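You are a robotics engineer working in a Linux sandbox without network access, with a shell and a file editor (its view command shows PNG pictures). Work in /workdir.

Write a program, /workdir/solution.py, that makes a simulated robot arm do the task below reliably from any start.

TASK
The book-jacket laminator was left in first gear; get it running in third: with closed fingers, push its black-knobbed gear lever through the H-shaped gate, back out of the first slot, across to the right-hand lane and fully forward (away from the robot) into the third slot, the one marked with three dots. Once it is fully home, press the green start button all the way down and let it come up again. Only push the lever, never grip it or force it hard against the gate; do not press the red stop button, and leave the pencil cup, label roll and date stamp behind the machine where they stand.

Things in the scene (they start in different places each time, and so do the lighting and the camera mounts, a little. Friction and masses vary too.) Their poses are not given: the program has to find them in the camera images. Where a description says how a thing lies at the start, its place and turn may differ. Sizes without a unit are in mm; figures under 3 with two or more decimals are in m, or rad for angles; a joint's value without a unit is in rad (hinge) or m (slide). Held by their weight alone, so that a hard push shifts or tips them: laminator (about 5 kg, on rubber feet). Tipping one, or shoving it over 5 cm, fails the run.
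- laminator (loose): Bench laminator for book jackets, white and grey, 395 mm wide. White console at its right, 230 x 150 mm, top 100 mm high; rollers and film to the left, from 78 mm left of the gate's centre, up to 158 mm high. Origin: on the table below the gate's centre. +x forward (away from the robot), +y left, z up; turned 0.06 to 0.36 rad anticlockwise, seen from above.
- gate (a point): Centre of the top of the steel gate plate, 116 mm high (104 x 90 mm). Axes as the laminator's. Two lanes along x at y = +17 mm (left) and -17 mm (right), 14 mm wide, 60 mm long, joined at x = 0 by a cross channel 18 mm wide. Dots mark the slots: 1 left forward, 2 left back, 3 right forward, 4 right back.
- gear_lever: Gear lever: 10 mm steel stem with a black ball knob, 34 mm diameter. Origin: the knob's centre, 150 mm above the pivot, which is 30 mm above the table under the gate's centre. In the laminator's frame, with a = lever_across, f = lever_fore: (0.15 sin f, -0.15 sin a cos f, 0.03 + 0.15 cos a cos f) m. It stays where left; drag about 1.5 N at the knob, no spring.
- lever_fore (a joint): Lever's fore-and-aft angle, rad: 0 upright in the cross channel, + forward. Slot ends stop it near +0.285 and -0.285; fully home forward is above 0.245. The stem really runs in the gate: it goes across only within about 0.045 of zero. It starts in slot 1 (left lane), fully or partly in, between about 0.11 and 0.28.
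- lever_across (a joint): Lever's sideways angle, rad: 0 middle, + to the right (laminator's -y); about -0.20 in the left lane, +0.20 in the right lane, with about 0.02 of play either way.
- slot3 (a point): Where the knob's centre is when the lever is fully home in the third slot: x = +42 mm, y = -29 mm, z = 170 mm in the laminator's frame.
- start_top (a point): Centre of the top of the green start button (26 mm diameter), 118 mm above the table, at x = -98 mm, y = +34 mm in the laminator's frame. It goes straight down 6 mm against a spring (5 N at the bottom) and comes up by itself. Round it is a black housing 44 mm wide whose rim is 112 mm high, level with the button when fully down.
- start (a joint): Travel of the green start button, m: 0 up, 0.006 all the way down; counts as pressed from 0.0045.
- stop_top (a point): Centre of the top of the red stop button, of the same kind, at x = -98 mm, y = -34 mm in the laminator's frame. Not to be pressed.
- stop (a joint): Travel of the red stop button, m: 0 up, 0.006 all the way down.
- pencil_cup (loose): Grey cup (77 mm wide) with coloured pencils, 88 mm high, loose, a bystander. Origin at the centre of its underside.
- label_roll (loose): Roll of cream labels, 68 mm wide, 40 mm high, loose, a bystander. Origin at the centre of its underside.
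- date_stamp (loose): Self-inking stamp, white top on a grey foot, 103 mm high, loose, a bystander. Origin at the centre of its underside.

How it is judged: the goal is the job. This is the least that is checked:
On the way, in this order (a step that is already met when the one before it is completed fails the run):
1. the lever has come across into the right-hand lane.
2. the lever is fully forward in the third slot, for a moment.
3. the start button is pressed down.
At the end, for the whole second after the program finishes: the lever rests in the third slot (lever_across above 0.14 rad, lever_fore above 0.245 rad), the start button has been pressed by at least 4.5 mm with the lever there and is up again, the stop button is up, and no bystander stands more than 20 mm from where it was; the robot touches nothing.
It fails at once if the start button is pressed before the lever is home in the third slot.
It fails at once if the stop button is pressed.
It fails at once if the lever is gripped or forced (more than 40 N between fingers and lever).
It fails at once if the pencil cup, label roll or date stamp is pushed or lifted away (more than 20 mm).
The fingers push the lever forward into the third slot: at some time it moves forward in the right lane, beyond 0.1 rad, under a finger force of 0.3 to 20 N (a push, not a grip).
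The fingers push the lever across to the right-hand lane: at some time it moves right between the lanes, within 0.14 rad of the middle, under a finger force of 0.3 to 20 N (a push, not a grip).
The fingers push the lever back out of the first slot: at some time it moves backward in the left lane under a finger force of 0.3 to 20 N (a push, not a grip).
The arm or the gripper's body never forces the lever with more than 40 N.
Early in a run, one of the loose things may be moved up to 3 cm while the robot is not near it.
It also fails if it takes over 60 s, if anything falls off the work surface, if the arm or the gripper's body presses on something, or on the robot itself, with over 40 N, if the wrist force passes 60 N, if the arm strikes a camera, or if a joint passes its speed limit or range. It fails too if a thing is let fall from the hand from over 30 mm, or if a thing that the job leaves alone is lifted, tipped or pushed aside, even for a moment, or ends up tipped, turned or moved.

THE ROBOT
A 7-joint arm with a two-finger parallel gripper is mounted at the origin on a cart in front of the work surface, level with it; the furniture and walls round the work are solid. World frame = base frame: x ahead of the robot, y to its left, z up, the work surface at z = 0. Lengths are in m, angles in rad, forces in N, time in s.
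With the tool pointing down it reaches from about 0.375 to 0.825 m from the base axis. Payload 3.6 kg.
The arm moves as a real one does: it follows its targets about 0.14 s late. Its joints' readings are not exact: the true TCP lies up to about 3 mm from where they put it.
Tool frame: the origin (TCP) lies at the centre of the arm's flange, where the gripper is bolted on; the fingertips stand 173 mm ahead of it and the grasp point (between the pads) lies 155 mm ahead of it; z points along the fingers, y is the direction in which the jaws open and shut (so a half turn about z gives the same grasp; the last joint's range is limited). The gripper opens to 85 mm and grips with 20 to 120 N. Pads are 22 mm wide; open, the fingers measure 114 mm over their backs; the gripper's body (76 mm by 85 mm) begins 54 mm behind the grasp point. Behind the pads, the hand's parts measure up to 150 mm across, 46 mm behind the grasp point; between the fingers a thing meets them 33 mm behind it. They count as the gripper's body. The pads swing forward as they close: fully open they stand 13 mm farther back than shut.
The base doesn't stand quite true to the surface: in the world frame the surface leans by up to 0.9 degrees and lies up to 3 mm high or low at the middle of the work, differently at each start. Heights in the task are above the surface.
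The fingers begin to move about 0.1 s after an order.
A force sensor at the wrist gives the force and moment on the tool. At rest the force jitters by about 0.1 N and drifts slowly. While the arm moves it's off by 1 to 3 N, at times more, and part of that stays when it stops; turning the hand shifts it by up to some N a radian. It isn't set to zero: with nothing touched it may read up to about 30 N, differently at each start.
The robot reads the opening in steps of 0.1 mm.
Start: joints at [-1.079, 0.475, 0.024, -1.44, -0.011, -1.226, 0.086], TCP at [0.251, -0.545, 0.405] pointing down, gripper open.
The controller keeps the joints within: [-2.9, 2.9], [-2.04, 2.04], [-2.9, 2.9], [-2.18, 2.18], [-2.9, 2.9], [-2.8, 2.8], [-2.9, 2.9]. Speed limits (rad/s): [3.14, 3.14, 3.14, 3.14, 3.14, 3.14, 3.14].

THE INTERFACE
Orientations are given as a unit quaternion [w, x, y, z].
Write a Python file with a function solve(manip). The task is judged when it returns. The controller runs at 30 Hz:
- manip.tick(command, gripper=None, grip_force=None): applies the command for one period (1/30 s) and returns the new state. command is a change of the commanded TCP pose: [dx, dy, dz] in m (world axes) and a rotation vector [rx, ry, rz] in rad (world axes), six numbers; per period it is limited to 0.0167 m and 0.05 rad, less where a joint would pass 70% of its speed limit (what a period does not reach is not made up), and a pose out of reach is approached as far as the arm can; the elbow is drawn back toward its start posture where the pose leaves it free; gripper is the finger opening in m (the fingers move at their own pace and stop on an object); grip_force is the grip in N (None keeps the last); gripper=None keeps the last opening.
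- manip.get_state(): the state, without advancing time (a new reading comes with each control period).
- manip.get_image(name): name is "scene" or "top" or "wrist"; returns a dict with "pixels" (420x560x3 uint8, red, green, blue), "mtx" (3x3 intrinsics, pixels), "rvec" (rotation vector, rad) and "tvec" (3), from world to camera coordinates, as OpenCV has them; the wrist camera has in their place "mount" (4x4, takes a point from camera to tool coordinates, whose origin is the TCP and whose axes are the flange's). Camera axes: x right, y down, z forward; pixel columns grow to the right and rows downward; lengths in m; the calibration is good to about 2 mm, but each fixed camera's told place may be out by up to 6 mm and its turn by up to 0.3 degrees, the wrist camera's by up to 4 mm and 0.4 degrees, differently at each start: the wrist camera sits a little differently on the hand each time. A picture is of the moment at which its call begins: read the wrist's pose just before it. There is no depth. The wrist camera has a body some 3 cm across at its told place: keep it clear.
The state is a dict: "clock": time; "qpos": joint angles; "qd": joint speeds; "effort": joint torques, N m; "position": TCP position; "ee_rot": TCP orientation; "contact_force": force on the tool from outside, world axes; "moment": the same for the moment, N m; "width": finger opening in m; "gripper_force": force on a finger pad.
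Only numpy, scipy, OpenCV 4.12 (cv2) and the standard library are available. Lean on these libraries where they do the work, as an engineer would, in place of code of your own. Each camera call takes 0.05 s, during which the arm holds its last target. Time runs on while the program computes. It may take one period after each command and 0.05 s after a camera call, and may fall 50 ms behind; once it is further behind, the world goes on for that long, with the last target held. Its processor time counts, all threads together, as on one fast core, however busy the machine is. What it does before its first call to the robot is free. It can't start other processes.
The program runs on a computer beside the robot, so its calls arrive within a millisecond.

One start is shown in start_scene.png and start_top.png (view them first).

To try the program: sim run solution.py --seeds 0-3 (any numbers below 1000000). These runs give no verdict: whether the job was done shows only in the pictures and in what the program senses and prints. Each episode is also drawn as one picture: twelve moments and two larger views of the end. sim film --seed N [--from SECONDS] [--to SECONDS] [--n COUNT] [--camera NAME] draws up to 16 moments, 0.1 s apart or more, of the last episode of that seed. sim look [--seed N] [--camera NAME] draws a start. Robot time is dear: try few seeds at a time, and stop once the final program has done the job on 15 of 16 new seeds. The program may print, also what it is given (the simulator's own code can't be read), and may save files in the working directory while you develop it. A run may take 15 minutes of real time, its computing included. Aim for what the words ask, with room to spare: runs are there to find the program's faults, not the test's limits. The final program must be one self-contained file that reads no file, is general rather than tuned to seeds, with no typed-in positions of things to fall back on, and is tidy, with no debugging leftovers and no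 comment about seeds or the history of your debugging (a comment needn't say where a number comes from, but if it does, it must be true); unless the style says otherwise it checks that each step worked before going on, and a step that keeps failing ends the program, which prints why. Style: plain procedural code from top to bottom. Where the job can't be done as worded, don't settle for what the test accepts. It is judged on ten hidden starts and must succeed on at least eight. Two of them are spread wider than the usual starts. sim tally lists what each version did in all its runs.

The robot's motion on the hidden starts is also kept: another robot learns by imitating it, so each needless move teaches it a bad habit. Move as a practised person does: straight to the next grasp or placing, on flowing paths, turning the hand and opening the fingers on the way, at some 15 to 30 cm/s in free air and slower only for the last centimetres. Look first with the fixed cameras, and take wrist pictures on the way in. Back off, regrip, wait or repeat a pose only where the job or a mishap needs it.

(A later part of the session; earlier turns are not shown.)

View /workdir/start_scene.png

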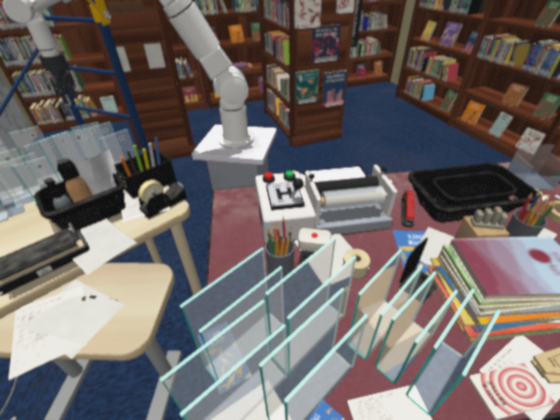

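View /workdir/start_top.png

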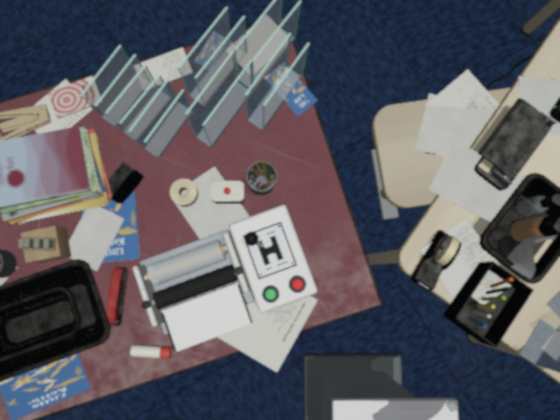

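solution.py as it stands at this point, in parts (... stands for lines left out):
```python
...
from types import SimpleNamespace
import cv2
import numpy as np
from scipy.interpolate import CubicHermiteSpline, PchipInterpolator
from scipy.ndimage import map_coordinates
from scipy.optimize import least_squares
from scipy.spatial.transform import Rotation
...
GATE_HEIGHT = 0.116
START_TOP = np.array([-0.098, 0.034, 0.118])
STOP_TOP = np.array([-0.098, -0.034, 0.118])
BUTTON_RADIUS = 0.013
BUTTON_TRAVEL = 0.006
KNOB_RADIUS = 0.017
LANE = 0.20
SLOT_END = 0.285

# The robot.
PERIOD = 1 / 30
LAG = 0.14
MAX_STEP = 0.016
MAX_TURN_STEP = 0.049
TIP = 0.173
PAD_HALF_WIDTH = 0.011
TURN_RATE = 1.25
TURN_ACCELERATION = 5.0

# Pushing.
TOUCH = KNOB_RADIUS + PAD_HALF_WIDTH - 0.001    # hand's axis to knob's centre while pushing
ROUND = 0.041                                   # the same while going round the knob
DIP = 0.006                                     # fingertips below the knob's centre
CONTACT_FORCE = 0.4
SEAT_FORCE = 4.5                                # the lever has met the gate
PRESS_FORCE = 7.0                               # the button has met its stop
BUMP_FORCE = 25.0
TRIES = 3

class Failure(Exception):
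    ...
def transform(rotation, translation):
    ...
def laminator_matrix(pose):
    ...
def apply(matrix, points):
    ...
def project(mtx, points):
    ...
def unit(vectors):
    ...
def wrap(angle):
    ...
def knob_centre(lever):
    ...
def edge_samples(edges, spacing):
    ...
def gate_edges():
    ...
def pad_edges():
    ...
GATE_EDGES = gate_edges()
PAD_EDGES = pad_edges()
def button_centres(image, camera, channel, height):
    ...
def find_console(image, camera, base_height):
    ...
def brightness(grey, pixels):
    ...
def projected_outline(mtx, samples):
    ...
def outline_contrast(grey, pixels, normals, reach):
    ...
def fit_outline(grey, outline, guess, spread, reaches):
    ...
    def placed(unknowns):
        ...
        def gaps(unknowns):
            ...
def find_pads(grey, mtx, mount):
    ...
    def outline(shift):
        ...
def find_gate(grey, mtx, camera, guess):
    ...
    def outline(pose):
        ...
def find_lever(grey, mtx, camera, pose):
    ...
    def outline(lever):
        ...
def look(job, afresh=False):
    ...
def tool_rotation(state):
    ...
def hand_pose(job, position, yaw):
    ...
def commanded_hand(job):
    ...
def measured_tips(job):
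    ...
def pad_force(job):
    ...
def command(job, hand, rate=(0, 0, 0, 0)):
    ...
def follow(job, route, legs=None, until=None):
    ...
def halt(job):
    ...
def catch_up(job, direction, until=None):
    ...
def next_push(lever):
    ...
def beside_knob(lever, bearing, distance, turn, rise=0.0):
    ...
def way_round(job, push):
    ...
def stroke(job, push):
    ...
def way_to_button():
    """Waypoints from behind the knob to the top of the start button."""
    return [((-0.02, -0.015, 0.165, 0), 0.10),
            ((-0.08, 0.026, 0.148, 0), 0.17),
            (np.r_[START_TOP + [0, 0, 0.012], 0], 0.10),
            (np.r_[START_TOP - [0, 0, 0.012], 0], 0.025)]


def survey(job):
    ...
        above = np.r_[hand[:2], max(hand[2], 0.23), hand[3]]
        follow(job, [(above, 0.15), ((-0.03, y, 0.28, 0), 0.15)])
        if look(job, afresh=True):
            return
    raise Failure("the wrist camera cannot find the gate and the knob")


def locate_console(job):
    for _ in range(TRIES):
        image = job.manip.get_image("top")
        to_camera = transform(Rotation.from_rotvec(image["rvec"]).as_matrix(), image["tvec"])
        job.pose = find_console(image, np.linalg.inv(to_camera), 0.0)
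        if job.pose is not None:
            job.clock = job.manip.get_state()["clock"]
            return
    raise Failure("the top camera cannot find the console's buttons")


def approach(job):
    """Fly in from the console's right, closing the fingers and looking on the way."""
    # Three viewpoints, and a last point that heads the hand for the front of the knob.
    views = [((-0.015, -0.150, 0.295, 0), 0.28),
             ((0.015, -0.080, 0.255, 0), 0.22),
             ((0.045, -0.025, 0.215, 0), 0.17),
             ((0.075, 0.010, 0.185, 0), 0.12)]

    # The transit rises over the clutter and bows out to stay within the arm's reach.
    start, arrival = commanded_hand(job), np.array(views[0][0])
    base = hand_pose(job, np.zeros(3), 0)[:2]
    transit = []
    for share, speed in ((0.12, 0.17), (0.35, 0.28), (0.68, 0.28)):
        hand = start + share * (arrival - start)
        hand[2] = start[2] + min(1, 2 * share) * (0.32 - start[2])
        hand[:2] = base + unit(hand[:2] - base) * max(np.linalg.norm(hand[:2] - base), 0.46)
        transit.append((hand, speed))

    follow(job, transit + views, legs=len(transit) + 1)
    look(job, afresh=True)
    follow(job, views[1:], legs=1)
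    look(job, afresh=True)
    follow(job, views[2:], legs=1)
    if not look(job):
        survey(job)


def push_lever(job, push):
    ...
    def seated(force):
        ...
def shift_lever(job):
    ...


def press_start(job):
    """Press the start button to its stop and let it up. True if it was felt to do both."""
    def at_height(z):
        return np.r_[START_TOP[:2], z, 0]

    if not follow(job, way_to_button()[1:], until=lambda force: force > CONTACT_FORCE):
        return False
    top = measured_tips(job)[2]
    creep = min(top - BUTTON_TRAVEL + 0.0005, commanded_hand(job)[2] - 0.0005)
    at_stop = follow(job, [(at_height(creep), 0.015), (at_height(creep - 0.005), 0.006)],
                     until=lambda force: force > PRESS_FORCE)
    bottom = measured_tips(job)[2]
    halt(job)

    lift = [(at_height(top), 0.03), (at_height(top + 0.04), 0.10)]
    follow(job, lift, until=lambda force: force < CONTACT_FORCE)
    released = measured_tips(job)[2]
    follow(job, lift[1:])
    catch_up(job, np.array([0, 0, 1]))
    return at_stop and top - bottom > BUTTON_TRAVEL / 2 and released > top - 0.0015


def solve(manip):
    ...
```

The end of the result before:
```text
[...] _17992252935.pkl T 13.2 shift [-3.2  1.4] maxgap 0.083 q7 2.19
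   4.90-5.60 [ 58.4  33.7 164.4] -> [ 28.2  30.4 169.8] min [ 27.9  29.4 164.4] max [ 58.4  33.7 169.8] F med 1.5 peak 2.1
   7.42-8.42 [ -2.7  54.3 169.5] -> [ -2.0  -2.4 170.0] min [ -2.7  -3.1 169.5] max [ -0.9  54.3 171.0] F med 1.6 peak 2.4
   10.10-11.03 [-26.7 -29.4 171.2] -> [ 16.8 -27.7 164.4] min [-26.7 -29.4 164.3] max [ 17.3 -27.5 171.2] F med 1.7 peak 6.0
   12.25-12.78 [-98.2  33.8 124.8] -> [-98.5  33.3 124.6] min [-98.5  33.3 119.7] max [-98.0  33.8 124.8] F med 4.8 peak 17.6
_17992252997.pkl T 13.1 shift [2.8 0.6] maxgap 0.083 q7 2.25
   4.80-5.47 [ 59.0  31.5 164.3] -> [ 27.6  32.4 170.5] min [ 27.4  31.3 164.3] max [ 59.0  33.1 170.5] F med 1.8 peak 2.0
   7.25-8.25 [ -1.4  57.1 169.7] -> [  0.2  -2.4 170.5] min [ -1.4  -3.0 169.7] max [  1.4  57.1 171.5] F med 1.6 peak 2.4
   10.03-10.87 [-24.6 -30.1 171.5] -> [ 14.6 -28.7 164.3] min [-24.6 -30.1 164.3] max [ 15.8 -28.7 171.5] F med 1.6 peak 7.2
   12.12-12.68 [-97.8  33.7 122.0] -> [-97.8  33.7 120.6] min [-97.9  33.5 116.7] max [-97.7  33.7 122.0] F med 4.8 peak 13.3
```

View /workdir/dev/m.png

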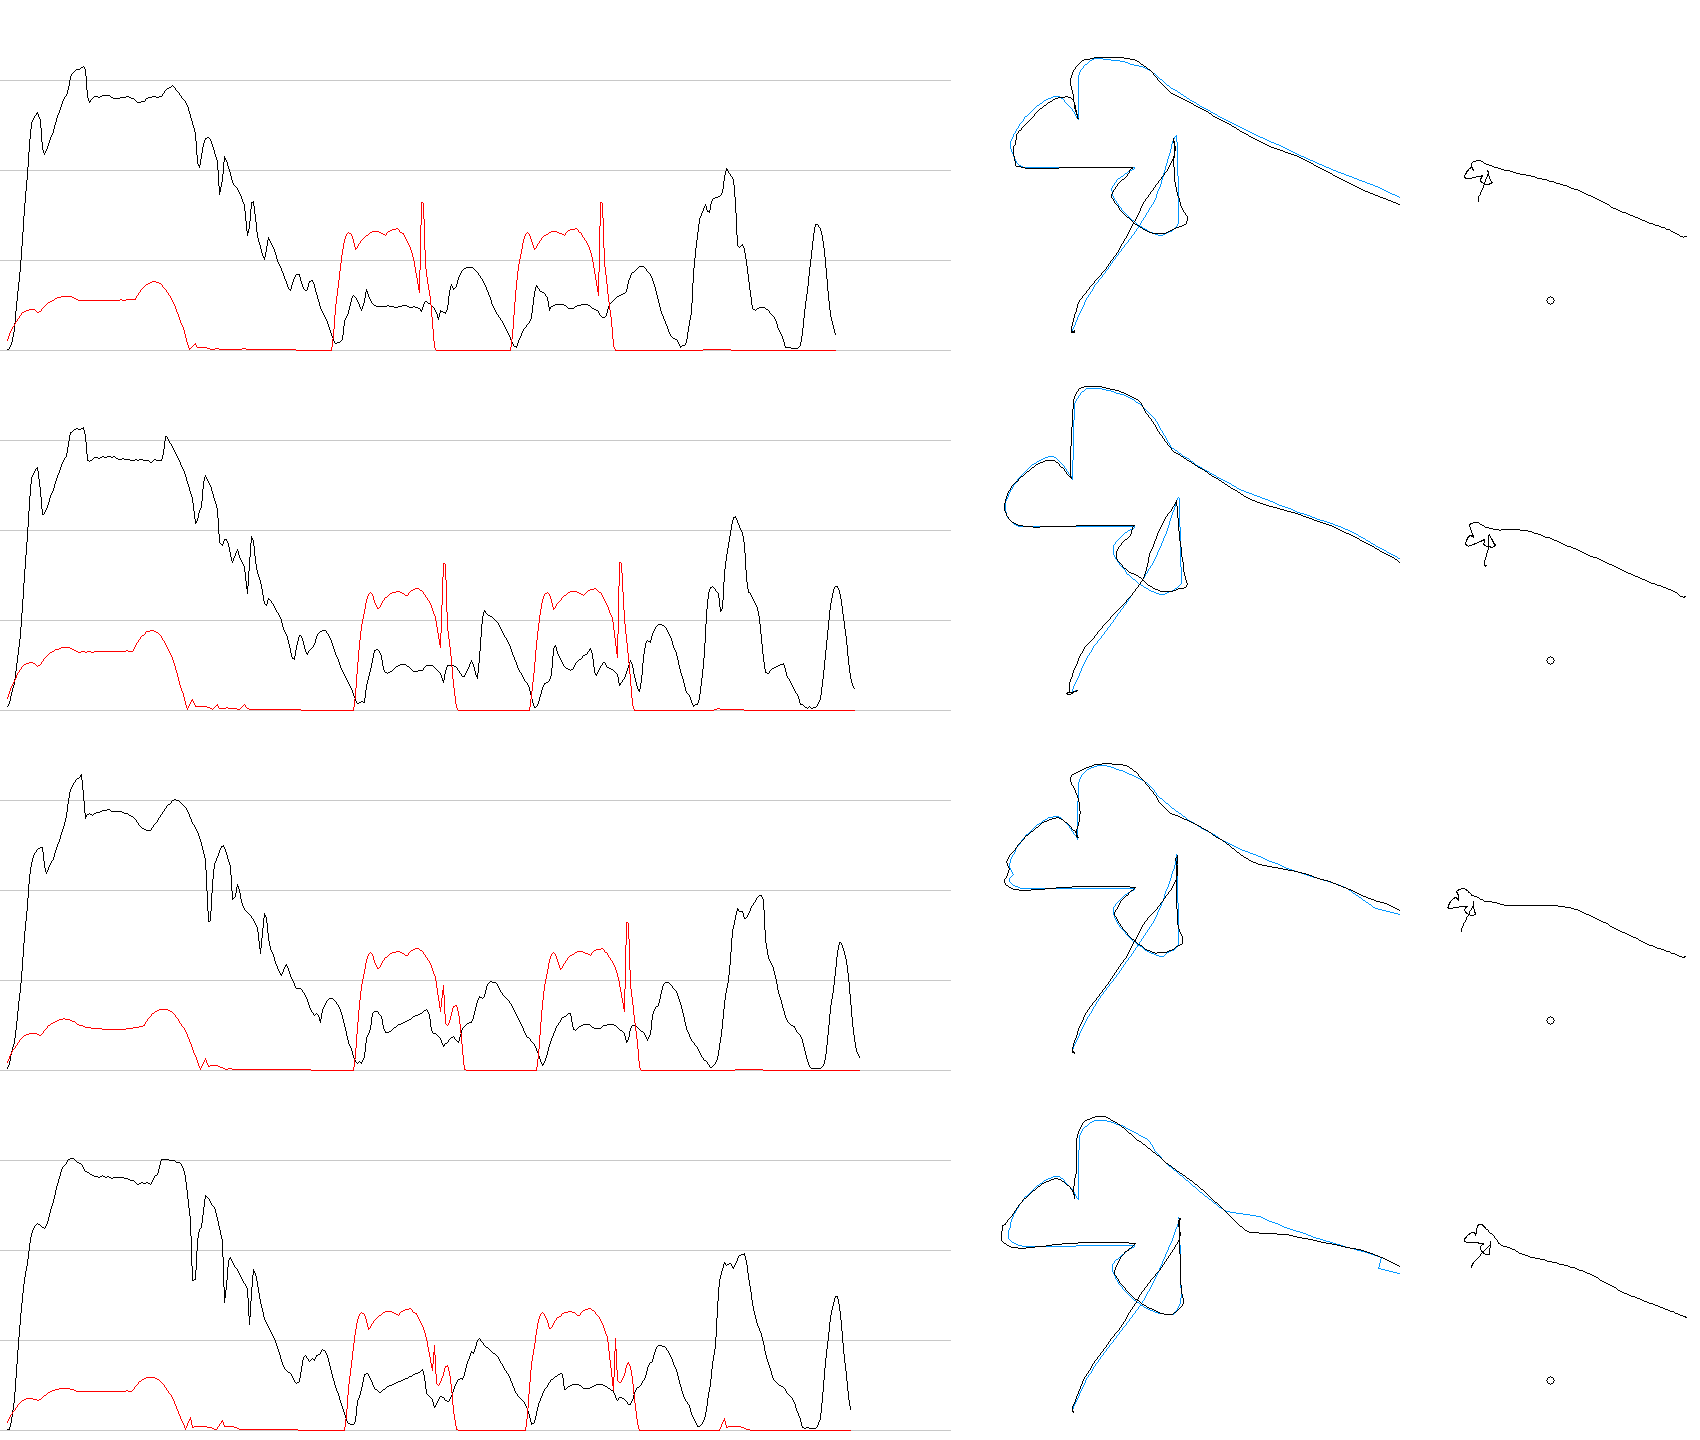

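```bash
cd /workdir; python3 - <<'E'
s=open('solution.py').read()
def rep(a,b):
    global s
    assert a in s,a
    s=s.replace(a,b)
rep("TIP = 0.173\n","TIP = 0.173 + 0.0035    # flange to fingertips, plus the amount by which pictures put the gate too low\n")
rep("DIP = 0.006 ","DIP = 0.007 ")
rep("((0.12, 0.17), (0.35, 0.28), (0.68, 0.28))","((0.07, 0.13), (0.30, 0.26), (0.68, 0.28))")
rep("Waypoints from behind the knob to the top of the start button.","Waypoints from behind the knob to above the start button and slowly down onto it.")
rep('''    if not follow(job, way_to_button()[1:], until=lambda force: force > CONTACT_FORCE):
        return False
''','''    if not follow(job, way_to_button()[1:], until=lambda force: force > CONTACT_FORCE):
        return False
''')
rep("def locate_console(job):\n",'def locate_console(job):\n    """Get the laminator\'s rough pose from the top camera."""\n')
open('solution.py','w').write(s)
E
cat solution.py; sim film --seed 102 --from 4.4 --to 13 --n 16 --camera wrist
```

View /workdir/pics/film_12_102.png

```text
"""Shift the laminator's gear lever from first to third, then press its start button.

The top camera finds the console by its two buttons. On the way, wrist pictures
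fix the gate plate, the knob and the camera's own place relative to the closed
fingertips. All three pushes are made with the flat side edges of the pads, and
each is checked in a picture taken while the hand moves on to the next.

A laminator pose is (x, y, z, yaw) in the world. A hand pose is (x, y, z, turn)
of the fingertips in the laminator's frame, fingers down; at turn 0 the wrist
camera is on the forward side. A lever position is (fore, across).
"""
from types import SimpleNamespace

import cv2
import numpy as np
from scipy.interpolate import CubicHermiteSpline, PchipInterpolator
from scipy.ndimage import map_coordinates
from scipy.optimize import least_squares
from scipy.spatial.transform import Rotation

# The laminator, in its own frame.
GATE_HEIGHT = 0.116
START_TOP = np.array([-0.098, 0.034, 0.118])
STOP_TOP = np.array([-0.098, -0.034, 0.118])
BUTTON_RADIUS = 0.013
BUTTON_TRAVEL = 0.006
KNOB_RADIUS = 0.017
LANE = 0.20
SLOT_END = 0.285

# The robot.
PERIOD = 1 / 30
LAG = 0.14
MAX_STEP = 0.016
MAX_TURN_STEP = 0.049
TIP = 0.173 + 0.0035    # flange to fingertips, plus the amount by which pictures put the gate too low
PAD_HALF_WIDTH = 0.011
TURN_RATE = 1.25
TURN_ACCELERATION = 5.0

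# Pushing.
TOUCH = KNOB_RADIUS + PAD_HALF_WIDTH - 0.001    # hand's axis to knob's centre while pushing
ROUND = 0.041                                   # the same while going round the knob
DIP = 0.007                                     # fingertips below the knob's centre
CONTACT_FORCE = 0.4
SEAT_FORCE = 4.5                                # the lever has met the gate
PRESS_FORCE = 7.0                               # the button has met its stop
BUMP_FORCE = 25.0
TRIES = 3


class Failure(Exception):
    """The job cannot go on; the message says why."""


# ---------------------------------------------------------------- geometry

def transform(rotation, translation):
    matrix = np.eye(4)
    matrix[:3, :3] = rotation
    matrix[:3, 3] = translation
    return matrix


def laminator_matrix(pose):
    c, s = np.cos(pose[3]), np.sin(pose[3])
    return transform([[c, -s, 0], [s, c, 0], [0, 0, 1]], pose[:3])


def apply(matrix, points):
    return points @ matrix[:3, :3].T + matrix[:3, 3]


def project(mtx, points):
    pixels = points @ mtx.T
    return pixels[..., :2] / pixels[..., 2:]


def unit(vectors):
    return vectors / np.linalg.norm(vectors, axis=-1, keepdims=True)


def wrap(angle):
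    return (angle + np.pi) % (2 * np.pi) - np.pi


def knob_centre(lever):
    fore, across = lever
    return np.array([0.15 * np.sin(fore),
                     -0.15 * np.sin(across) * np.cos(fore),
                     0.03 + 0.15 * np.cos(across) * np.cos(fore)])


def edge_samples(edges, spacing):
    """Points along (start, end, direction of the lighter side) edges, as an array
    of shape (2, n, 3): the points, and the same moved a little to the lighter side."""
    points, lighter = [], []
    for start, end, side in edges:
        count = max(2, round(np.linalg.norm(np.subtract(end, start)) / spacing))
        line = np.linspace(start, end, count)
        points.append(line)
        lighter.append(line + 0.001 * np.array(side))
    return np.array([np.vstack(points), np.vstack(lighter)])


def gate_edges():
    """The light plate's rim and the straight walls of its dark H."""
    edges, z = [], GATE_HEIGHT
    for s in (-1, 1):
        edges.append(((s * 0.052, -0.041, z), (s * 0.052, 0.041, z), (-s, 0, 0)))
        edges.append(((-0.048, s * 0.045, z), (0.048, s * 0.045, z), (0, -s, 0)))
        edges.append(((-0.027, s * 0.024, z), (0.027, s * 0.024, z), (0, s, 0)))
        edges.append(((s * 0.009, -0.004, z), (s * 0.009, 0.004, z), (s, 0, 0)))
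        for t in (-1, 1):
            edges.append(((s * 0.030, t * 0.013, z), (s * 0.030, t * 0.021, z), (s, 0, 0)))
            edges.append(((s * 0.016, t * 0.010, z), (s * 0.027, t * 0.010, z), (0, -t, 0)))
    return edge_samples(edges, 0.004)


def pad_edges():
    """The grey sides of the closed pads as the wrist camera sees them, in the tool frame."""
    x, tip, root, seam, back = PAD_HALF_WIDTH, 0.168, 0.1345, 0.0014, 0.0072
    edges = []
    for s in (-1, 1):
        edges.append(((x, s * seam, root + 0.002), (x, s * seam, tip - 0.003), (0, s, 0)))
        edges.append(((x, s * back, root + 0.002), (x, s * back, tip - 0.014), (0, -s, 0)))
        edges.append(((x, s * 0.0052, root), (x, s * 0.0062, root), (0, 0, 1)))
        for y in (0.0003, 0.003, 0.005):
            edges.append(((x, s * y, tip), (x, s * (y + 0.0005), tip), (0, 0, 1)))
    return edge_samples(edges, 0.003)


GATE_EDGES = gate_edges()
PAD_EDGES = pad_edges()


# ------------------------------------------------------------------ vision

def button_centres(image, camera, channel, height):
    """World positions of the round, button-sized patches of one colour at a height."""
    pixels = image["pixels"].astype(np.int16)
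    excess = pixels[..., channel] - np.maximum(pixels[..., channel - 1], pixels[..., channel - 2])
    contours = []
    for level in (14, 28, 56):      # from deep shadow to full light
        mask = cv2.morphologyEx((excess > level).astype(np.uint8), cv2.MORPH_OPEN, np.ones((3, 3)))
        contours += cv2.findContours(mask, cv2.RETR_LIST, cv2.CHAIN_APPROX_NONE)[0]
    to_ray = camera[:3, :3] @ np.linalg.inv(image["mtx"])
    centres = []
    for contour in contours:
        if not 16 < len(contour) < 300:
            continue
        rays = np.c_[contour[:, 0], np.ones(len(contour))] @ to_ray.T
        rim = camera[:3, 3] + rays * (height - camera[2, 3]) / rays[:, 2:]
        centre = rim.mean(axis=0)
        radii = np.linalg.norm(rim - centre, axis=1) / BUTTON_RADIUS
        if 0.65 < radii.mean() < 1.35 and radii.std() < 0.15:
            centres.append(centre)
    return centres


def find_console(image, camera, base_height):
    """The laminator's rough pose from its green and red buttons, or None."""
    height = base_height + START_TOP[2]
    spacing = np.linalg.norm(START_TOP - STOP_TOP)
    reds = button_centres(image, camera, 0, height)
    pairs = [(abs(np.linalg.norm(green - red) - spacing), green, red)
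             for green in button_centres(image, camera, 1, height) for red in reds
             if green[1] > red[1]]
    if not pairs:
        return None
    error, green, red = min(pairs, key=lambda pair: pair[0])
    if error > 0.007:
        return None
    left = green - red
    yaw = np.arctan2(-left[0], left[1])
    middle = apply(laminator_matrix([0, 0, 0, yaw]), (START_TOP + STOP_TOP) / 2)
    return np.r_[(green + red) / 2 - middle, yaw]


def brightness(grey, pixels):
    return map_coordinates(grey, [pixels[..., 1], pixels[..., 0]], order=1, mode="nearest")


def projected_outline(mtx, samples):
    """Pixels of edge samples given in the camera frame, and normals to their lighter side."""
    pixels, lighter = project(mtx, samples)
    return pixels, unit(lighter - pixels)


def outline_contrast(grey, pixels, normals, reach):
    """How well outlines lie within reach of dark-to-light steps, from -1 to 1."""
    light = brightness(grey, pixels + reach * normals) + 5
    dark = brightness(grey, pixels - reach * normals) + 5
    return np.tanh(3 * np.log(light / dark)).mean(axis=-1)


def fit_outline(grey, outline, guess, spread, reaches):
    """Move outline(parameters) onto the dark-to-light steps within reach of it.

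    spread is the expected error of the guess. Blur makes light areas bleed into
    dark ones, so a common offset of all steps is fitted too. Returns the
    parameters and, for each point of the outline, whether it ends up on a step."""
    unknowns = np.zeros(len(guess) + 1)

    def placed(unknowns):
        pixels, normals = outline(guess + unknowns[:-1] * spread)
        return pixels + unknowns[-1] * normals, normals

    for reach in reaches:
        pixels, normals = placed(unknowns)
        offsets = np.arange(-reach, reach + 0.1, 0.25)
        line = pixels[:, None] + offsets[:, None] * normals[:, None]
        light = brightness(grey, line + normals[:, None])
        dark = brightness(grey, line - normals[:, None])
        rows, best = np.arange(len(pixels)), np.argmax(light - dark, axis=1)
        seen = (light[rows, best] > 1.15 * dark[rows, best] + 3) & (np.abs(offsets[best]) < reach)
        steps = line[rows, best]

        def gaps(unknowns):
            return np.sum((placed(unknowns)[0] - steps) * normals, axis=1)

        unknowns = least_squares(lambda trial: np.r_[gaps(trial)[seen], 0.5 * trial], unknowns,
                                 loss="soft_l1", f_scale=0.1 * reach, max_nfev=6).x
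    return guess + unknowns[:-1] * spread, seen & (np.abs(gaps(unknowns)) < reach / 2)


def find_pads(grey, mtx, mount):
    """How far the wrist camera sits from its told place along the tool's x and y, or None."""
    to_camera = np.linalg.inv(mount)

    def outline(shift):
        return projected_outline(mtx, apply(to_camera, PAD_EDGES - np.r_[shift, 0]))

    shifts = np.mgrid[-0.008:0.008:23j, -0.008:0.008:27j].reshape(2, -1).T
    shifted = PAD_EDGES[:, None] - np.c_[shifts, np.zeros(len(shifts))][:, None]
    best = np.argmax(outline_contrast(grey, *projected_outline(mtx, apply(to_camera, shifted)), 2))
    shift, matched = fit_outline(grey, outline, shifts[best], 0.001, (2.5,))
    return shift if matched.mean() > 0.55 else None


def find_gate(grey, mtx, camera, guess):
    """The laminator's pose from the edges of its gate plate, or None."""
    to_camera = np.linalg.inv(camera)

    def outline(pose):
        return projected_outline(mtx, apply(to_camera @ laminator_matrix(pose), GATE_EDGES))

    pose, matched = fit_outline(grey, outline, guess, np.array([0.004, 0.004, 0.003, 0.02]), (9, 4, 2))
    lengthwise = GATE_EDGES[0, :, 0] == GATE_EDGES[1, :, 0]
    return pose if min(matched[lengthwise].mean(), matched[~lengthwise].mean()) > 0.35 else None


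def find_lever(grey, mtx, camera, pose):
    """The lever's position from the knob's silhouette, or None."""
    to_camera = np.linalg.inv(camera) @ laminator_matrix(pose)
    angles = np.linspace(0, 2 * np.pi, 48, endpoint=False)

    def outline(lever):
        centre = apply(to_camera, knob_centre(lever))
        sight = unit(centre)
        side = unit(np.array([sight[2], 0, -sight[0]]))
        ring = np.outer(np.cos(angles), side) + np.outer(np.sin(angles), np.cross(sight, side))
        radius = KNOB_RADIUS / np.sqrt(1 - KNOB_RADIUS ** 2 / (centre @ centre))
        return projected_outline(mtx, centre + np.array([radius * ring, 1.1 * radius * ring]))

    places = [(fore, lane) for lane in (-LANE, LANE) for fore in np.linspace(-SLOT_END, SLOT_END, 29)]
    places += [(0.0, across) for across in np.linspace(-LANE, LANE, 19)]
    pixels, normals = np.stack([outline(place) for place in places], axis=1)
    best = np.argmax(sum(outline_contrast(grey, pixels, normals, reach) for reach in (3, 7)))
    lever, matched = fit_outline(grey, outline, np.array(places[best]), 0.03, (14, 6, 4))
    return lever if matched.mean() > 0.5 else None


def look(job, afresh=False):
    """Take a wrist picture and update the estimates. True if gate and knob were found.

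    afresh starts from the buttons, if they show, in case the laminator has been moved."""
    state = job.manip.get_state()
    image = job.manip.get_image("wrist")
    grey = image["pixels"].mean(axis=2, dtype=np.float32)
    mtx, mount = image["mtx"], np.array(image["mount"])

    shift = find_pads(grey, mtx, mount)
    if shift is not None:
        job.shifts.append(shift)
    if job.shifts:
        mount[:2, 3] += np.median(job.shifts, axis=0)
    camera = transform(tool_rotation(state).as_matrix(), state["position"]) @ mount

    guess = find_console(image, camera, job.pose[2]) if afresh else None
    pose = find_gate(grey, mtx, camera, job.pose if guess is None else guess)
    if pose is None:
        return False
    job.pose = pose
    lever = find_lever(grey, mtx, camera, pose)
    if lever is None:
        return False
    job.lever = lever
    return True


# ------------------------------------------------------------------ motion

def tool_rotation(state):
    return Rotation.from_quat(state["ee_rot"], scalar_first=True)


def hand_pose(job, position, yaw):
    """The hand pose that goes with a flange position and a world yaw."""
    tips = apply(np.linalg.inv(laminator_matrix(job.pose)), position - [0, 0, TIP])
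    return np.r_[tips, wrap(yaw - job.pose[3])]


def commanded_hand(job):
    return hand_pose(job, job.position + job.offset, job.yaw)


def measured_tips(job):
    return hand_pose(job, job.manip.get_state()["position"], job.yaw)[:3]


def pad_force(job):
    """The force on both pads together."""
    return 2 * job.manip.get_state()["gripper_force"]


def command(job, hand, rate=(0, 0, 0, 0)):
    """One control period toward a hand pose, fingers closed. Returns the new state."""
    step = apply(laminator_matrix(job.pose), hand[:3]) + [0, 0, TIP] - job.offset - job.position
    step *= MAX_STEP / max(np.linalg.norm(step), MAX_STEP)
    turn = np.clip(wrap(job.pose[3] + hand[3] - job.yaw), -MAX_TURN_STEP, MAX_TURN_STEP)
    job.position = job.position + step
    job.yaw += turn
    rotation = Rotation.from_euler("xz", [np.pi, job.yaw])
    state = job.manip.tick(np.r_[step, (rotation * job.rotation.inv()).as_rotvec()], gripper=0.0)

    # The arm reads a few millimetres off its target; learn that offset slowly.
    elapsed = state["clock"] - job.clock
    job.lagging += (job.position - job.lagging) * (1 - np.exp(-elapsed / LAG))
    job.offset += (state["position"] - job.lagging - job.offset) * elapsed / 2.0
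    job.rotation, job.rate, job.clock = rotation, rate, state["clock"]
    return state


def follow(job, route, legs=None, until=None):
    """Flow from the present motion through (hand pose, speed of that leg) waypoints.

    The hand would come to rest at the last one. It returns on the move after
    the given number of legs, or with True as soon as until(pad force) holds."""
    knots = np.array([commanded_hand(job)] + [hand for hand, _ in route])
    changes = np.diff(knots, axis=0)
    durations = np.linalg.norm(changes[:, :3], axis=1) / [speed for _, speed in route]
    turns = np.abs(changes[:, 3])
    turning = np.maximum(turns / TURN_RATE, np.sqrt(2 * turns / TURN_ACCELERATION))
    times = np.r_[0, np.cumsum(np.maximum(np.maximum(durations, turning), 2 * PERIOD))]
    rates = PchipInterpolator(times, knots)(times, 1)
    rates[0], rates[-1] = job.rate, 0
    path = CubicHermiteSpline(times, knots, rates)

    state = job.manip.get_state()
    rest_force = state["contact_force"]
    began = max(job.clock, state["clock"] - 0.06)   # makes up for the time of one picture
    t = 0.0
    while t < times[-1 if legs is None else legs]:
        t = min(state["clock"] + PERIOD - began, times[-1])
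        state = command(job, path(t), path(t, 1))
        if np.linalg.norm(state["contact_force"] - rest_force) > BUMP_FORCE:
            halt(job)
            raise Failure("the hand ran into something")
        if until is not None and until(pad_force(job)):
            return True
    return False


def halt(job):
    """Bring the target back to where the lagging arm is."""
    command(job, np.r_[measured_tips(job), commanded_hand(job)[3]])


def catch_up(job, direction, until=None):
    """Let the lagging arm finish its move in a direction."""
    target = commanded_hand(job)
    for _ in range(9):
        if (target[:3] - measured_tips(job)) @ direction < 0.0015:
            return
        if until is not None and until(pad_force(job)):
            return
        command(job, target)


# ----------------------------------------------------------------- the job

def next_push(lever):
    """The push that the lever needs next, or None if it is home in the third slot.

    bearing is the side of the knob that the hand pushes from."""
    fore, across = lever
    if across > 0.165 or (across > 0.1 and abs(fore) > 0.08):
        if fore > 0.26:
            return None
        return SimpleNamespace(name="forward into the third slot", bearing=np.pi, turn=0.0,
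                               goal=np.array([SLOT_END + 0.02, across]), last_speed=0.014)
    if abs(fore) < 0.032:
        return SimpleNamespace(name="across to the right lane", bearing=np.pi / 2, turn=-np.pi / 2,
                               goal=np.array([fore, LANE]), last_speed=0.025)
    return SimpleNamespace(name="to the cross channel", bearing=0.0 if fore > 0 else np.pi, turn=0.0,
                           goal=np.array([0.0, across]), last_speed=0.025)


def beside_knob(lever, bearing, distance, turn, rise=0.0):
    """The hand pose at a bearing and distance from the knob, rise above pushing height."""
    offset = [distance * np.cos(bearing), distance * np.sin(bearing), rise - DIP]
    return np.r_[knob_centre(lever) + offset, turn]


def way_round(job, push):
    """Waypoints that circle the knob to the side of a push, turning and sinking on the way."""
    hand = commanded_hand(job)
    x, y, z = hand[:3] - knob_centre(job.lever)
    bearing, distance, rise = np.arctan2(y, x), np.hypot(x, y), z + DIP
    sweep = wrap(push.bearing - bearing)
    count = max(round(abs(sweep) / 0.55), int(distance > 0.05 or rise > 0.015))
    route = []
    for share in (np.arange(count) + 0.6) / (count + 0.05):
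        waypoint = beside_knob(job.lever, bearing + share * sweep,
                               ROUND + (1 - share) * max(0, distance - ROUND),
                               hand[3] + share * (push.turn - hand[3]), (1 - share) * rise)
        route.append((waypoint, min(0.2, 0.08 + 2 * (1 - share) * abs(rise))))
    return route


def stroke(job, push):
    """Waypoints that meet the knob and take it to the goal, slowly at the very end."""
    back = job.lever - push.goal
    near_goal = push.goal + back * min(0.5, 0.04 / np.linalg.norm(back))
    return [(beside_knob(job.lever, push.bearing, TOUCH + 0.005, push.turn), 0.06),
            (beside_knob(near_goal, push.bearing, TOUCH, push.turn), 0.07),
            (beside_knob(push.goal, push.bearing, TOUCH, push.turn), push.last_speed)]


def way_to_button():
    """Waypoints from behind the knob to above the start button and slowly down onto it."""
    return [((-0.02, -0.015, 0.165, 0), 0.10),
            ((-0.08, 0.026, 0.148, 0), 0.17),
            (np.r_[START_TOP + [0, 0, 0.012], 0], 0.10),
            (np.r_[START_TOP - [0, 0, 0.012], 0], 0.025)]


def survey(job):
    """After a mishap or a useless picture, rise to where the whole console shows."""
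    for y in (-0.09, -0.06, -0.12):
        hand = commanded_hand(job)
        above = np.r_[hand[:2], max(hand[2], 0.23), hand[3]]
        follow(job, [(above, 0.15), ((-0.03, y, 0.28, 0), 0.15)])
        if look(job, afresh=True):
            return
    raise Failure("the wrist camera cannot find the gate and the knob")


def locate_console(job):
    """Get the laminator's rough pose from the top camera."""
    for _ in range(TRIES):
        image = job.manip.get_image("top")
        to_camera = transform(Rotation.from_rotvec(image["rvec"]).as_matrix(), image["tvec"])
        job.pose = find_console(image, np.linalg.inv(to_camera), 0.0)
        if job.pose is not None:
            job.clock = job.manip.get_state()["clock"]
            return
    raise Failure("the top camera cannot find the console's buttons")


def approach(job):
    """Fly in from the console's right, closing the fingers and looking on the way."""
    # Three viewpoints, and a last point that heads the hand for the front of the knob.
    views = [((-0.015, -0.150, 0.295, 0), 0.28),
             ((0.015, -0.080, 0.255, 0), 0.22),
             ((0.045, -0.025, 0.215, 0), 0.17),
             ((0.075, 0.010, 0.185, 0), 0.12)]

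    # The transit rises over the clutter and bows out to stay within the arm's reach.
    start, arrival = commanded_hand(job), np.array(views[0][0])
    base = hand_pose(job, np.zeros(3), 0)[:2]
    transit = []
    for share, speed in ((0.07, 0.13), (0.30, 0.26), (0.68, 0.28)):
        hand = start + share * (arrival - start)
        hand[2] = start[2] + min(1, 2 * share) * (0.32 - start[2])
        hand[:2] = base + unit(hand[:2] - base) * max(np.linalg.norm(hand[:2] - base), 0.46)
        transit.append((hand, speed))

    follow(job, transit + views, legs=len(transit) + 1)
    look(job, afresh=True)
    follow(job, views[1:], legs=1)
    look(job, afresh=True)
    follow(job, views[2:], legs=1)
    if not look(job):
        survey(job)


def push_lever(job, push):
    """Make one push, yielding to the gate. Returns where the hand should have left the lever."""
    def seated(force):
        return force > SEAT_FORCE

    direction = -np.array([np.cos(push.bearing), np.sin(push.bearing), 0])
    if follow(job, way_round(job, push) + stroke(job, push), until=seated):
        halt(job)
    else:
        catch_up(job, direction, until=seated)
    start, goal = knob_centre(job.lever) @ direction, knob_centre(push.goal) @ direction
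    share = (measured_tips(job) @ direction + TOUCH - start) / (goal - start)
    return job.lever + np.clip(share, 0, 1) * (push.goal - job.lever)


def shift_lever(job):
    """Push the lever through the gate, checking each push on the way to the next move."""
    made = []
    while (push := next_push(job.lever)) is not None:
        if made.count(push.name) == TRIES:
            raise Failure(f"the lever will not go {push.name}")
        made.append(push.name)
        job.lever = push_lever(job, push)

        coming = next_push(job.lever)
        if coming is None:
            follow(job, way_to_button(), legs=1)
        else:
            circle = way_round(job, coming)
            follow(job, circle + stroke(job, coming), legs=len(circle))
        if not look(job):
            survey(job)


def press_start(job):
    """Press the start button to its stop and let it up. True if it was felt to do both."""
    def at_height(z):
        return np.r_[START_TOP[:2], z, 0]

    if not follow(job, way_to_button()[1:], until=lambda force: force > CONTACT_FORCE):
        return False
    top = measured_tips(job)[2]
    creep = min(top - BUTTON_TRAVEL + 0.0005, commanded_hand(job)[2] - 0.0005)
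    at_stop = follow(job, [(at_height(creep), 0.015), (at_height(creep - 0.005), 0.006)],
                     until=lambda force: force > PRESS_FORCE)
    bottom = measured_tips(job)[2]
    halt(job)

    lift = [(at_height(top), 0.03), (at_height(top + 0.04), 0.10)]
    follow(job, lift, until=lambda force: force < CONTACT_FORCE)
    released = measured_tips(job)[2]
    follow(job, lift[1:])
    catch_up(job, np.array([0, 0, 1]))
    return at_stop and top - bottom > BUTTON_TRAVEL / 2 and released > top - 0.0015


def solve(manip):
    state = manip.get_state()
    rotation = tool_rotation(state)
    forward = rotation.apply([1, 0, 0])
    job = SimpleNamespace(
        manip=manip,
        position=np.array(state["position"]), rotation=rotation,    # the flange's target
        yaw=np.arctan2(forward[1], forward[0]),
        lagging=np.array(state["position"]), offset=np.zeros(3),    # how the arm follows it
        rate=np.zeros(4), clock=state["clock"],                     # of the last command
        pose=None, lever=None, shifts=[])                           # from the cameras
    try:
        locate_console(job)
        approach(job)
        for _ in range(TRIES):
            shift_lever(job)
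            if press_start(job):
                print("Done: the lever is in third and the start button has been pressed.")
                return
            survey(job)
        raise Failure("the start button was not felt to go down and come up again")
    except Failure as failure:
        print(f"Stopped: {failure}.")
picture: /workdir/pics/part_1_102.png
```

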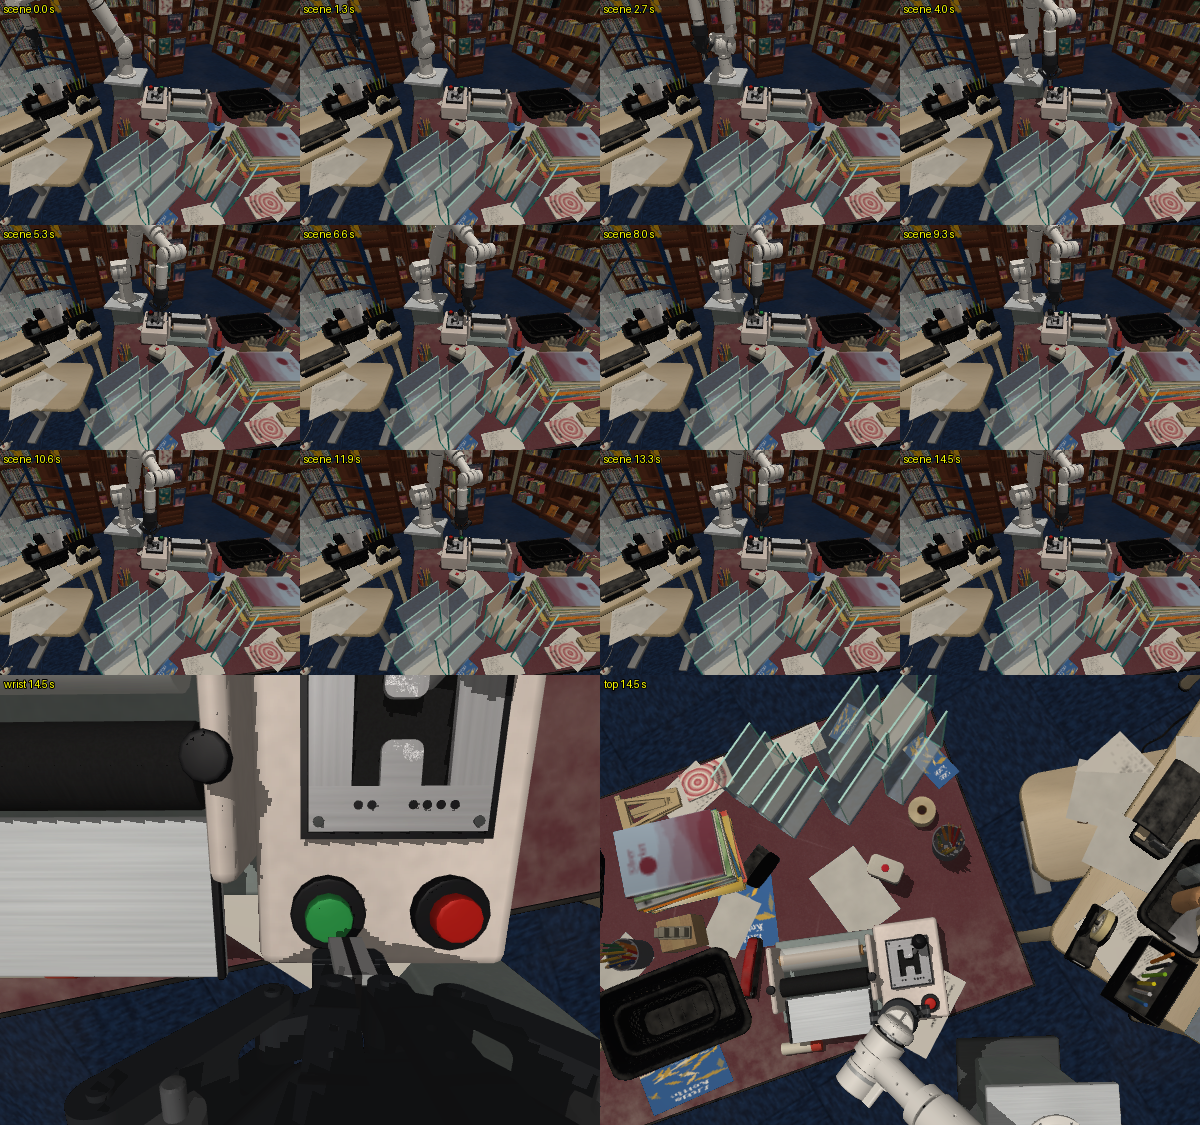

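```bash
cd /workdir; python3 - <<'E'
s=open('solution.py').read()
a="return at_stop and top - bottom > BUTTON_TRAVEL / 2 and released > top - 0.0015"
assert a in s
s=s.replace(a,"return at_stop and min(top, released) - bottom > BUTTON_TRAVEL / 2")
a="TIP = 0.173 + 0.0035    # flange to fingertips, plus the amount by which pictures put the gate too low\n"
s=s.replace(a,"TIP = 0.173 + 0.0035    # flange to fingertips, plus the wrist pictures' mean height error\n")
open('solution.py','w').write(s)
E
sim run solution.py --seeds 200-207
```

```text
seed 200: ran (14.58 s)
  peaks (forces smoothed over 0.04 s; joint_speed as a share of its limit): {'wrist_N': 10.86, 'joint_speed': 0.37}
  printed:
    Done: the lever is in third and the start button has been pressed.
seed 201: ran (14.52 s)
  peaks (forces smoothed over 0.04 s; joint_speed as a share of its limit): {'wrist_N': 12.72, 'joint_speed': 0.38}
  printed:
    Done: the lever is in third and the start button has been pressed.
seed 202: ran (14.75 s)
  peaks (forces smoothed over 0.04 s; joint_speed as a share of its limit): {'wrist_N': 13.97, 'joint_speed': 0.37}
  printed:
    Done: the lever is in third and the start button has been pressed.
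seed 203: ran (14.98 s)
  peaks (forces smoothed over 0.04 s; joint_speed as a share of its limit): {'wrist_N': 13.53, 'joint_speed': 0.37}
  printed:
    Done: the lever is in third and the start button has been pressed.
seed 204: ran (14.72 s)
  peaks (forces smoothed over 0.04 s; joint_speed as a share of its limit): {'wrist_N': 11.03, 'joint_speed': 0.37}
  printed:
    Done: the lever is in third and the start button has been pressed.
seed 205: ran (14.68 s)
  peaks (forces smoothed over 0.04 s; joint_speed as a share of its limit): {'wrist_N': 13.63, 'joint_speed': 0.38}
  printed:
    Done: the lever is in third and the start button has been pressed.
seed 206: ran (14.65 s)
  peaks (forces smoothed over 0.04 s; joint_speed as a share of its limit): {'wrist_N': 11.05, 'joint_speed': 0.37}
  printed:
    Done: the lever is in third and the start button has been pressed.
seed 207: ran (14.88 s)
  peaks (forces smoothed over 0.04 s; joint_speed as a share of its limit): {'wrist_N': 12.95, 'joint_speed': 0.38}
  printed:
    Done: the lever is in third and the start button has been pressed.
seed 200 drawn, picture: /workdir/pics/film_20_200.png
seed 201 drawn, picture: /workdir/pics/film_20_201.png
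seed 202 drawn, picture: /workdir/pics/film_20_202.png
seed 203 drawn, picture: /workdir/pics/film_20_203.png
seed 204 drawn, picture: /workdir/pics/film_20_204.png
seed 205 drawn, picture: /workdir/pics/film_20_205.png
seed 206 drawn, picture: /workdir/pics/film_20_206.png
seed 207 drawn, picture: /workdir/pics/film_20_207.png
8 run
```

```bash
cd /workdir; sim run solution.py --seeds 208-215 | grep -v drawn; sim tally; python3 -c "
import cv2,numpy as np,glob
ims=[]
for s in range(200,216):
  im=cv2.imread(glob.glob(f'pics/film_*_{s}.png')[0])[675:,600:][110:400,170:460]
  im=cv2.resize(im,(435,435),interpolation=cv2.INTER_CUBIC);cv2.putText(im,str(s),(5,20),0,.7,(0,255,255),2);ims.append(im)
cv2.imwrite('dev/m.png',np.vstack([np.hstack(ims[i:i+4]) for i in range(0,16,4)]))"; sim film --seed 213 --from 4.3 --to 13.3 --n 16 --camera wrist
```

View /workdir/dev/m.png

```text
seed 208: ran (14.42 s)
  peaks (forces smoothed over 0.04 s; joint_speed as a share of its limit): {'wrist_N': 15.91, 'joint_speed': 0.39}
  printed:
    Done: the lever is in third and the start button has been pressed.
seed 209: ran (14.62 s)
  peaks (forces smoothed over 0.04 s; joint_speed as a share of its limit): {'wrist_N': 13.64, 'joint_speed': 0.37}
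  printed:
    Done: the lever is in third and the start button has been pressed.
seed 210: ran (14.92 s)
  peaks (forces smoothed over 0.04 s; joint_speed as a share of its limit): {'wrist_N': 12.62, 'joint_speed': 0.37}
  printed:
    Done: the lever is in third and the start button has been pressed.
seed 211: ran (14.52 s)
  peaks (forces smoothed over 0.04 s; joint_speed as a share of its limit): {'wrist_N': 15.61, 'joint_speed': 0.38}
  printed:
    Done: the lever is in third and the start button has been pressed.
seed 212: ran (14.32 s)
  peaks (forces smoothed over 0.04 s; joint_speed as a share of its limit): {'wrist_N': 11.87, 'joint_speed': 0.38}
  printed:
    Done: the lever is in third and the start button has been pressed.
seed 213: ran (14.92 s)
  peaks (forces smoothed over 0.04 s; joint_speed as a share of its limit): {'wrist_N': 12.8, 'joint_speed': 0.37}
  printed:
    Done: the lever is in third and the start button has been pressed.
seed 214: ran (14.78 s)
  peaks (forces smoothed over 0.04 s; joint_speed as a share of its limit): {'wrist_N': 12.16, 'joint_speed': 0.37}
  printed:
    Done: the lever is in third and the start button has been pressed.
seed 215: ran (14.52 s)
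  peaks (forces smoothed over 0.04 s; joint_speed as a share of its limit): {'wrist_N': 11.01, 'joint_speed': 0.37}
  printed:
    Done: the lever is in third and the start button has been pressed.
8 run
version 1, dev/probe0.py: 1 runs, on seeds 0; peak wrist force 0 N, highest fall 0 mm, largest shift of a thing to be left alone 0 mm
version 2, dev/probe1.py: 1 runs, on seeds 1; peak wrist force 2 N, highest fall 0 mm, largest shift of a thing to be left alone 0 mm
version 3, dev/logged.py: 1 runs, on seeds 1; peak wrist force 23 N, highest fall 0 mm, largest shift of a thing to be left alone 0 mm
version 4, dev/logged.py: 4 runs, on seeds 13,20,29,31; peak wrist force 15 N, highest fall 0 mm, largest shift of a thing to be left alone 0 mm
version 5, dev/faulty.py: 1 runs, on seeds 15; peak wrist force 11 N, highest fall 0 mm, largest shift of a thing to be left alone 0 mm
version 6, dev/logged.py: 4 runs, on seeds 100-103; peak wrist force 16 N, highest fall 0 mm, largest shift of a thing to be left alone 0 mm
version 7, solution.py as it stands: 16 runs, on seeds 200-215; peak wrist force 16 N, highest fall 0 mm, largest shift of a thing to be left alone 0 mm
picture: /workdir/pics/part_2_213.png
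```

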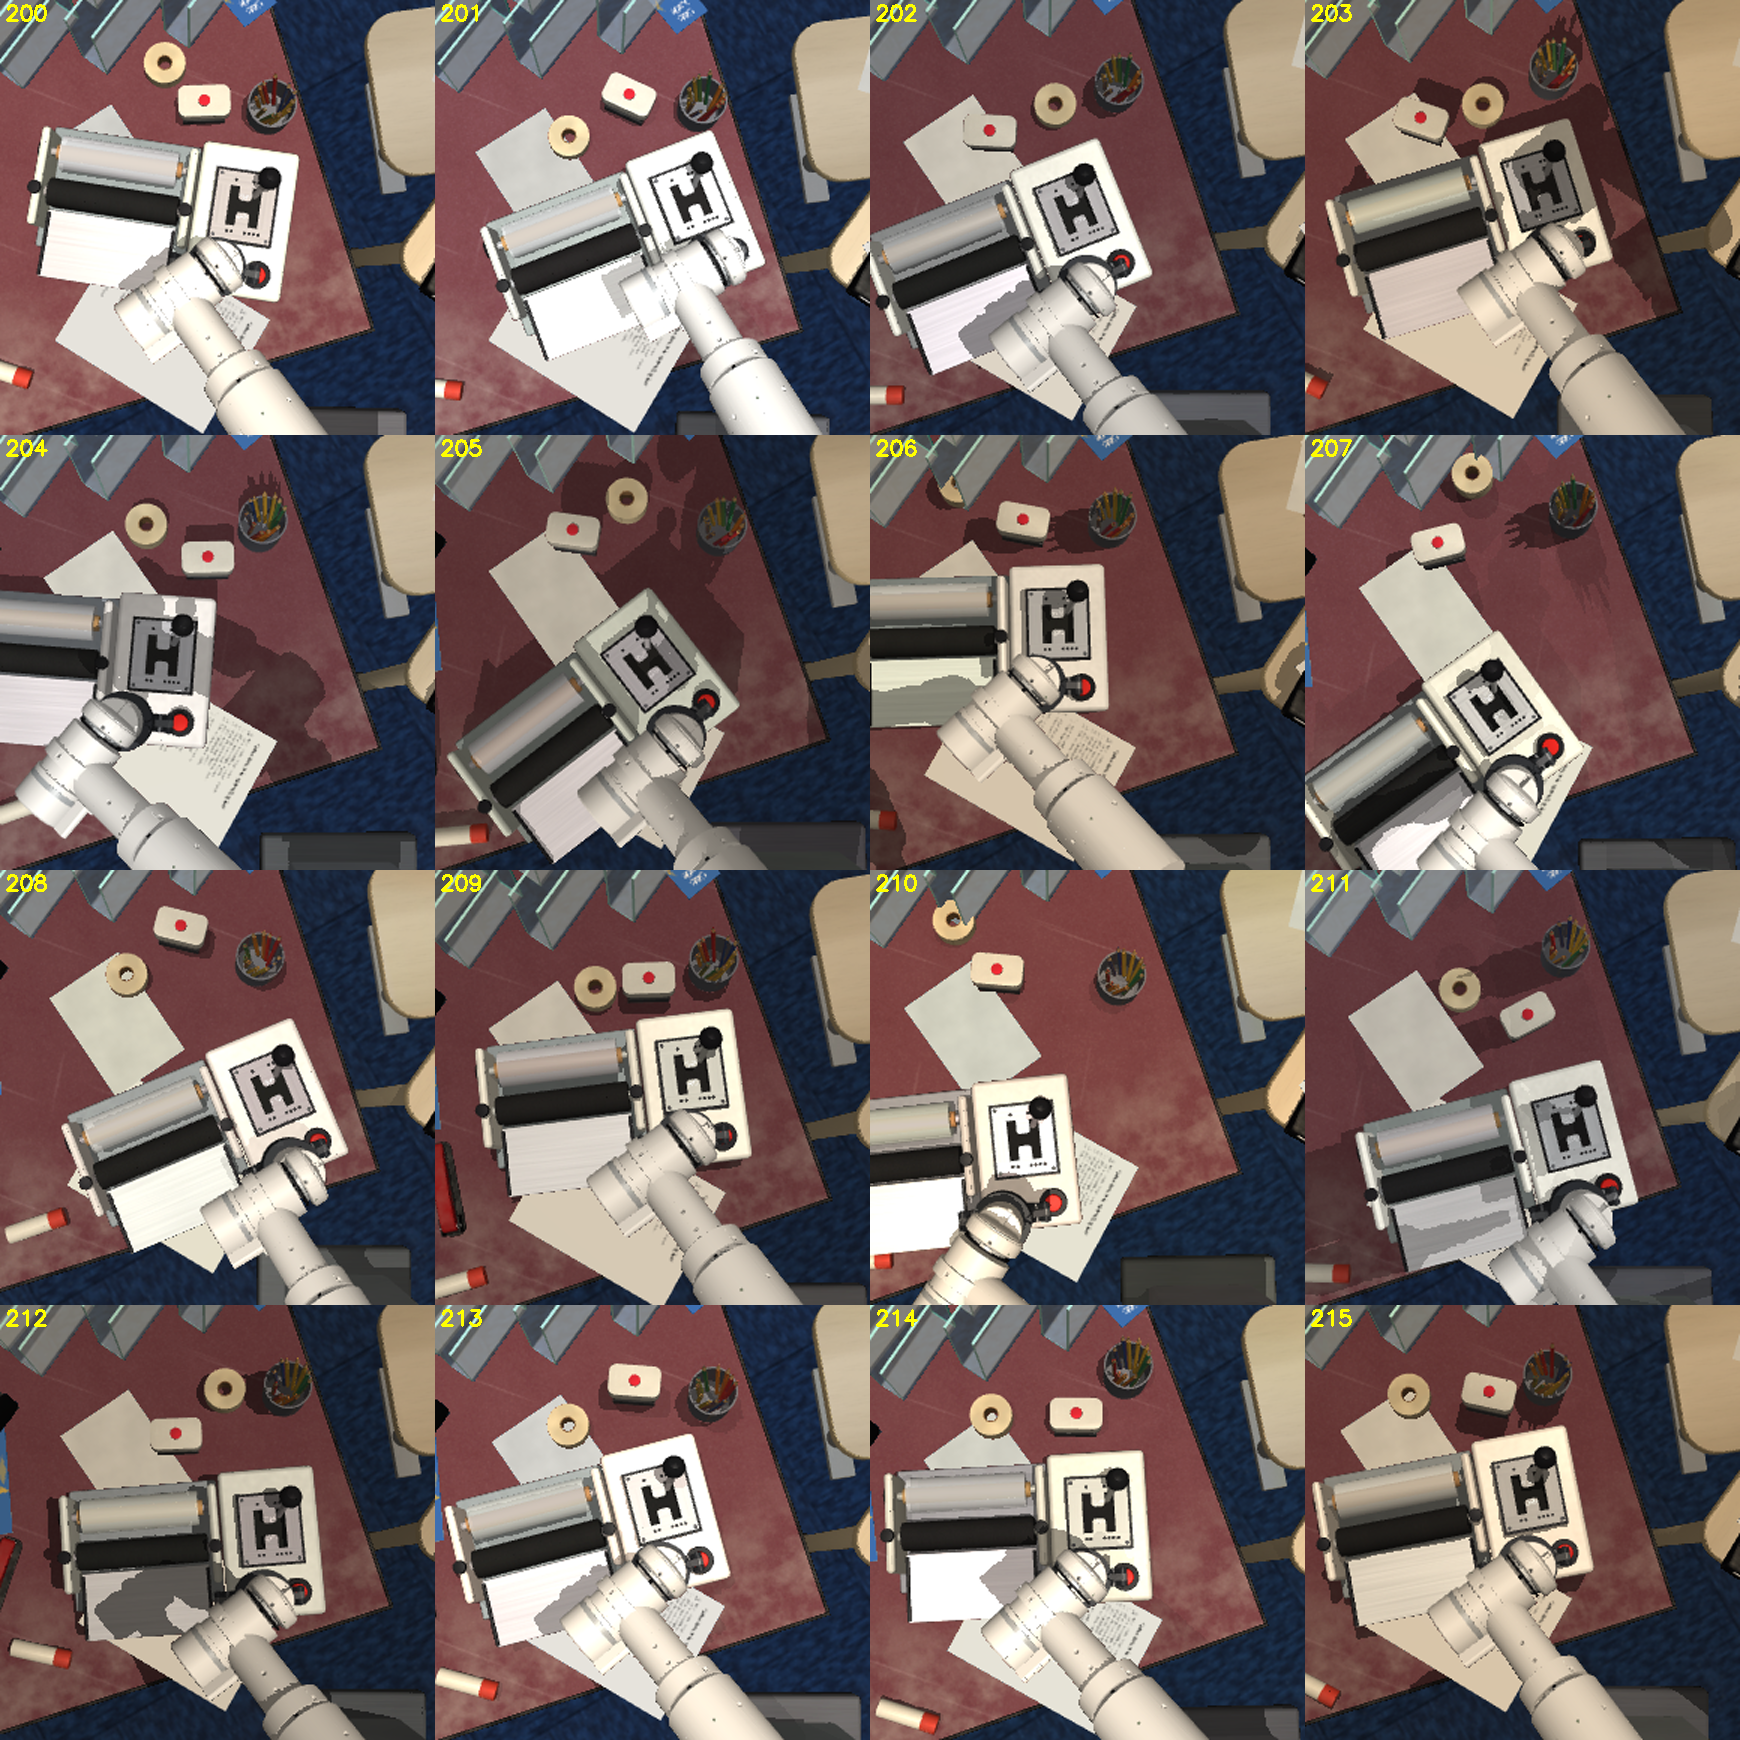

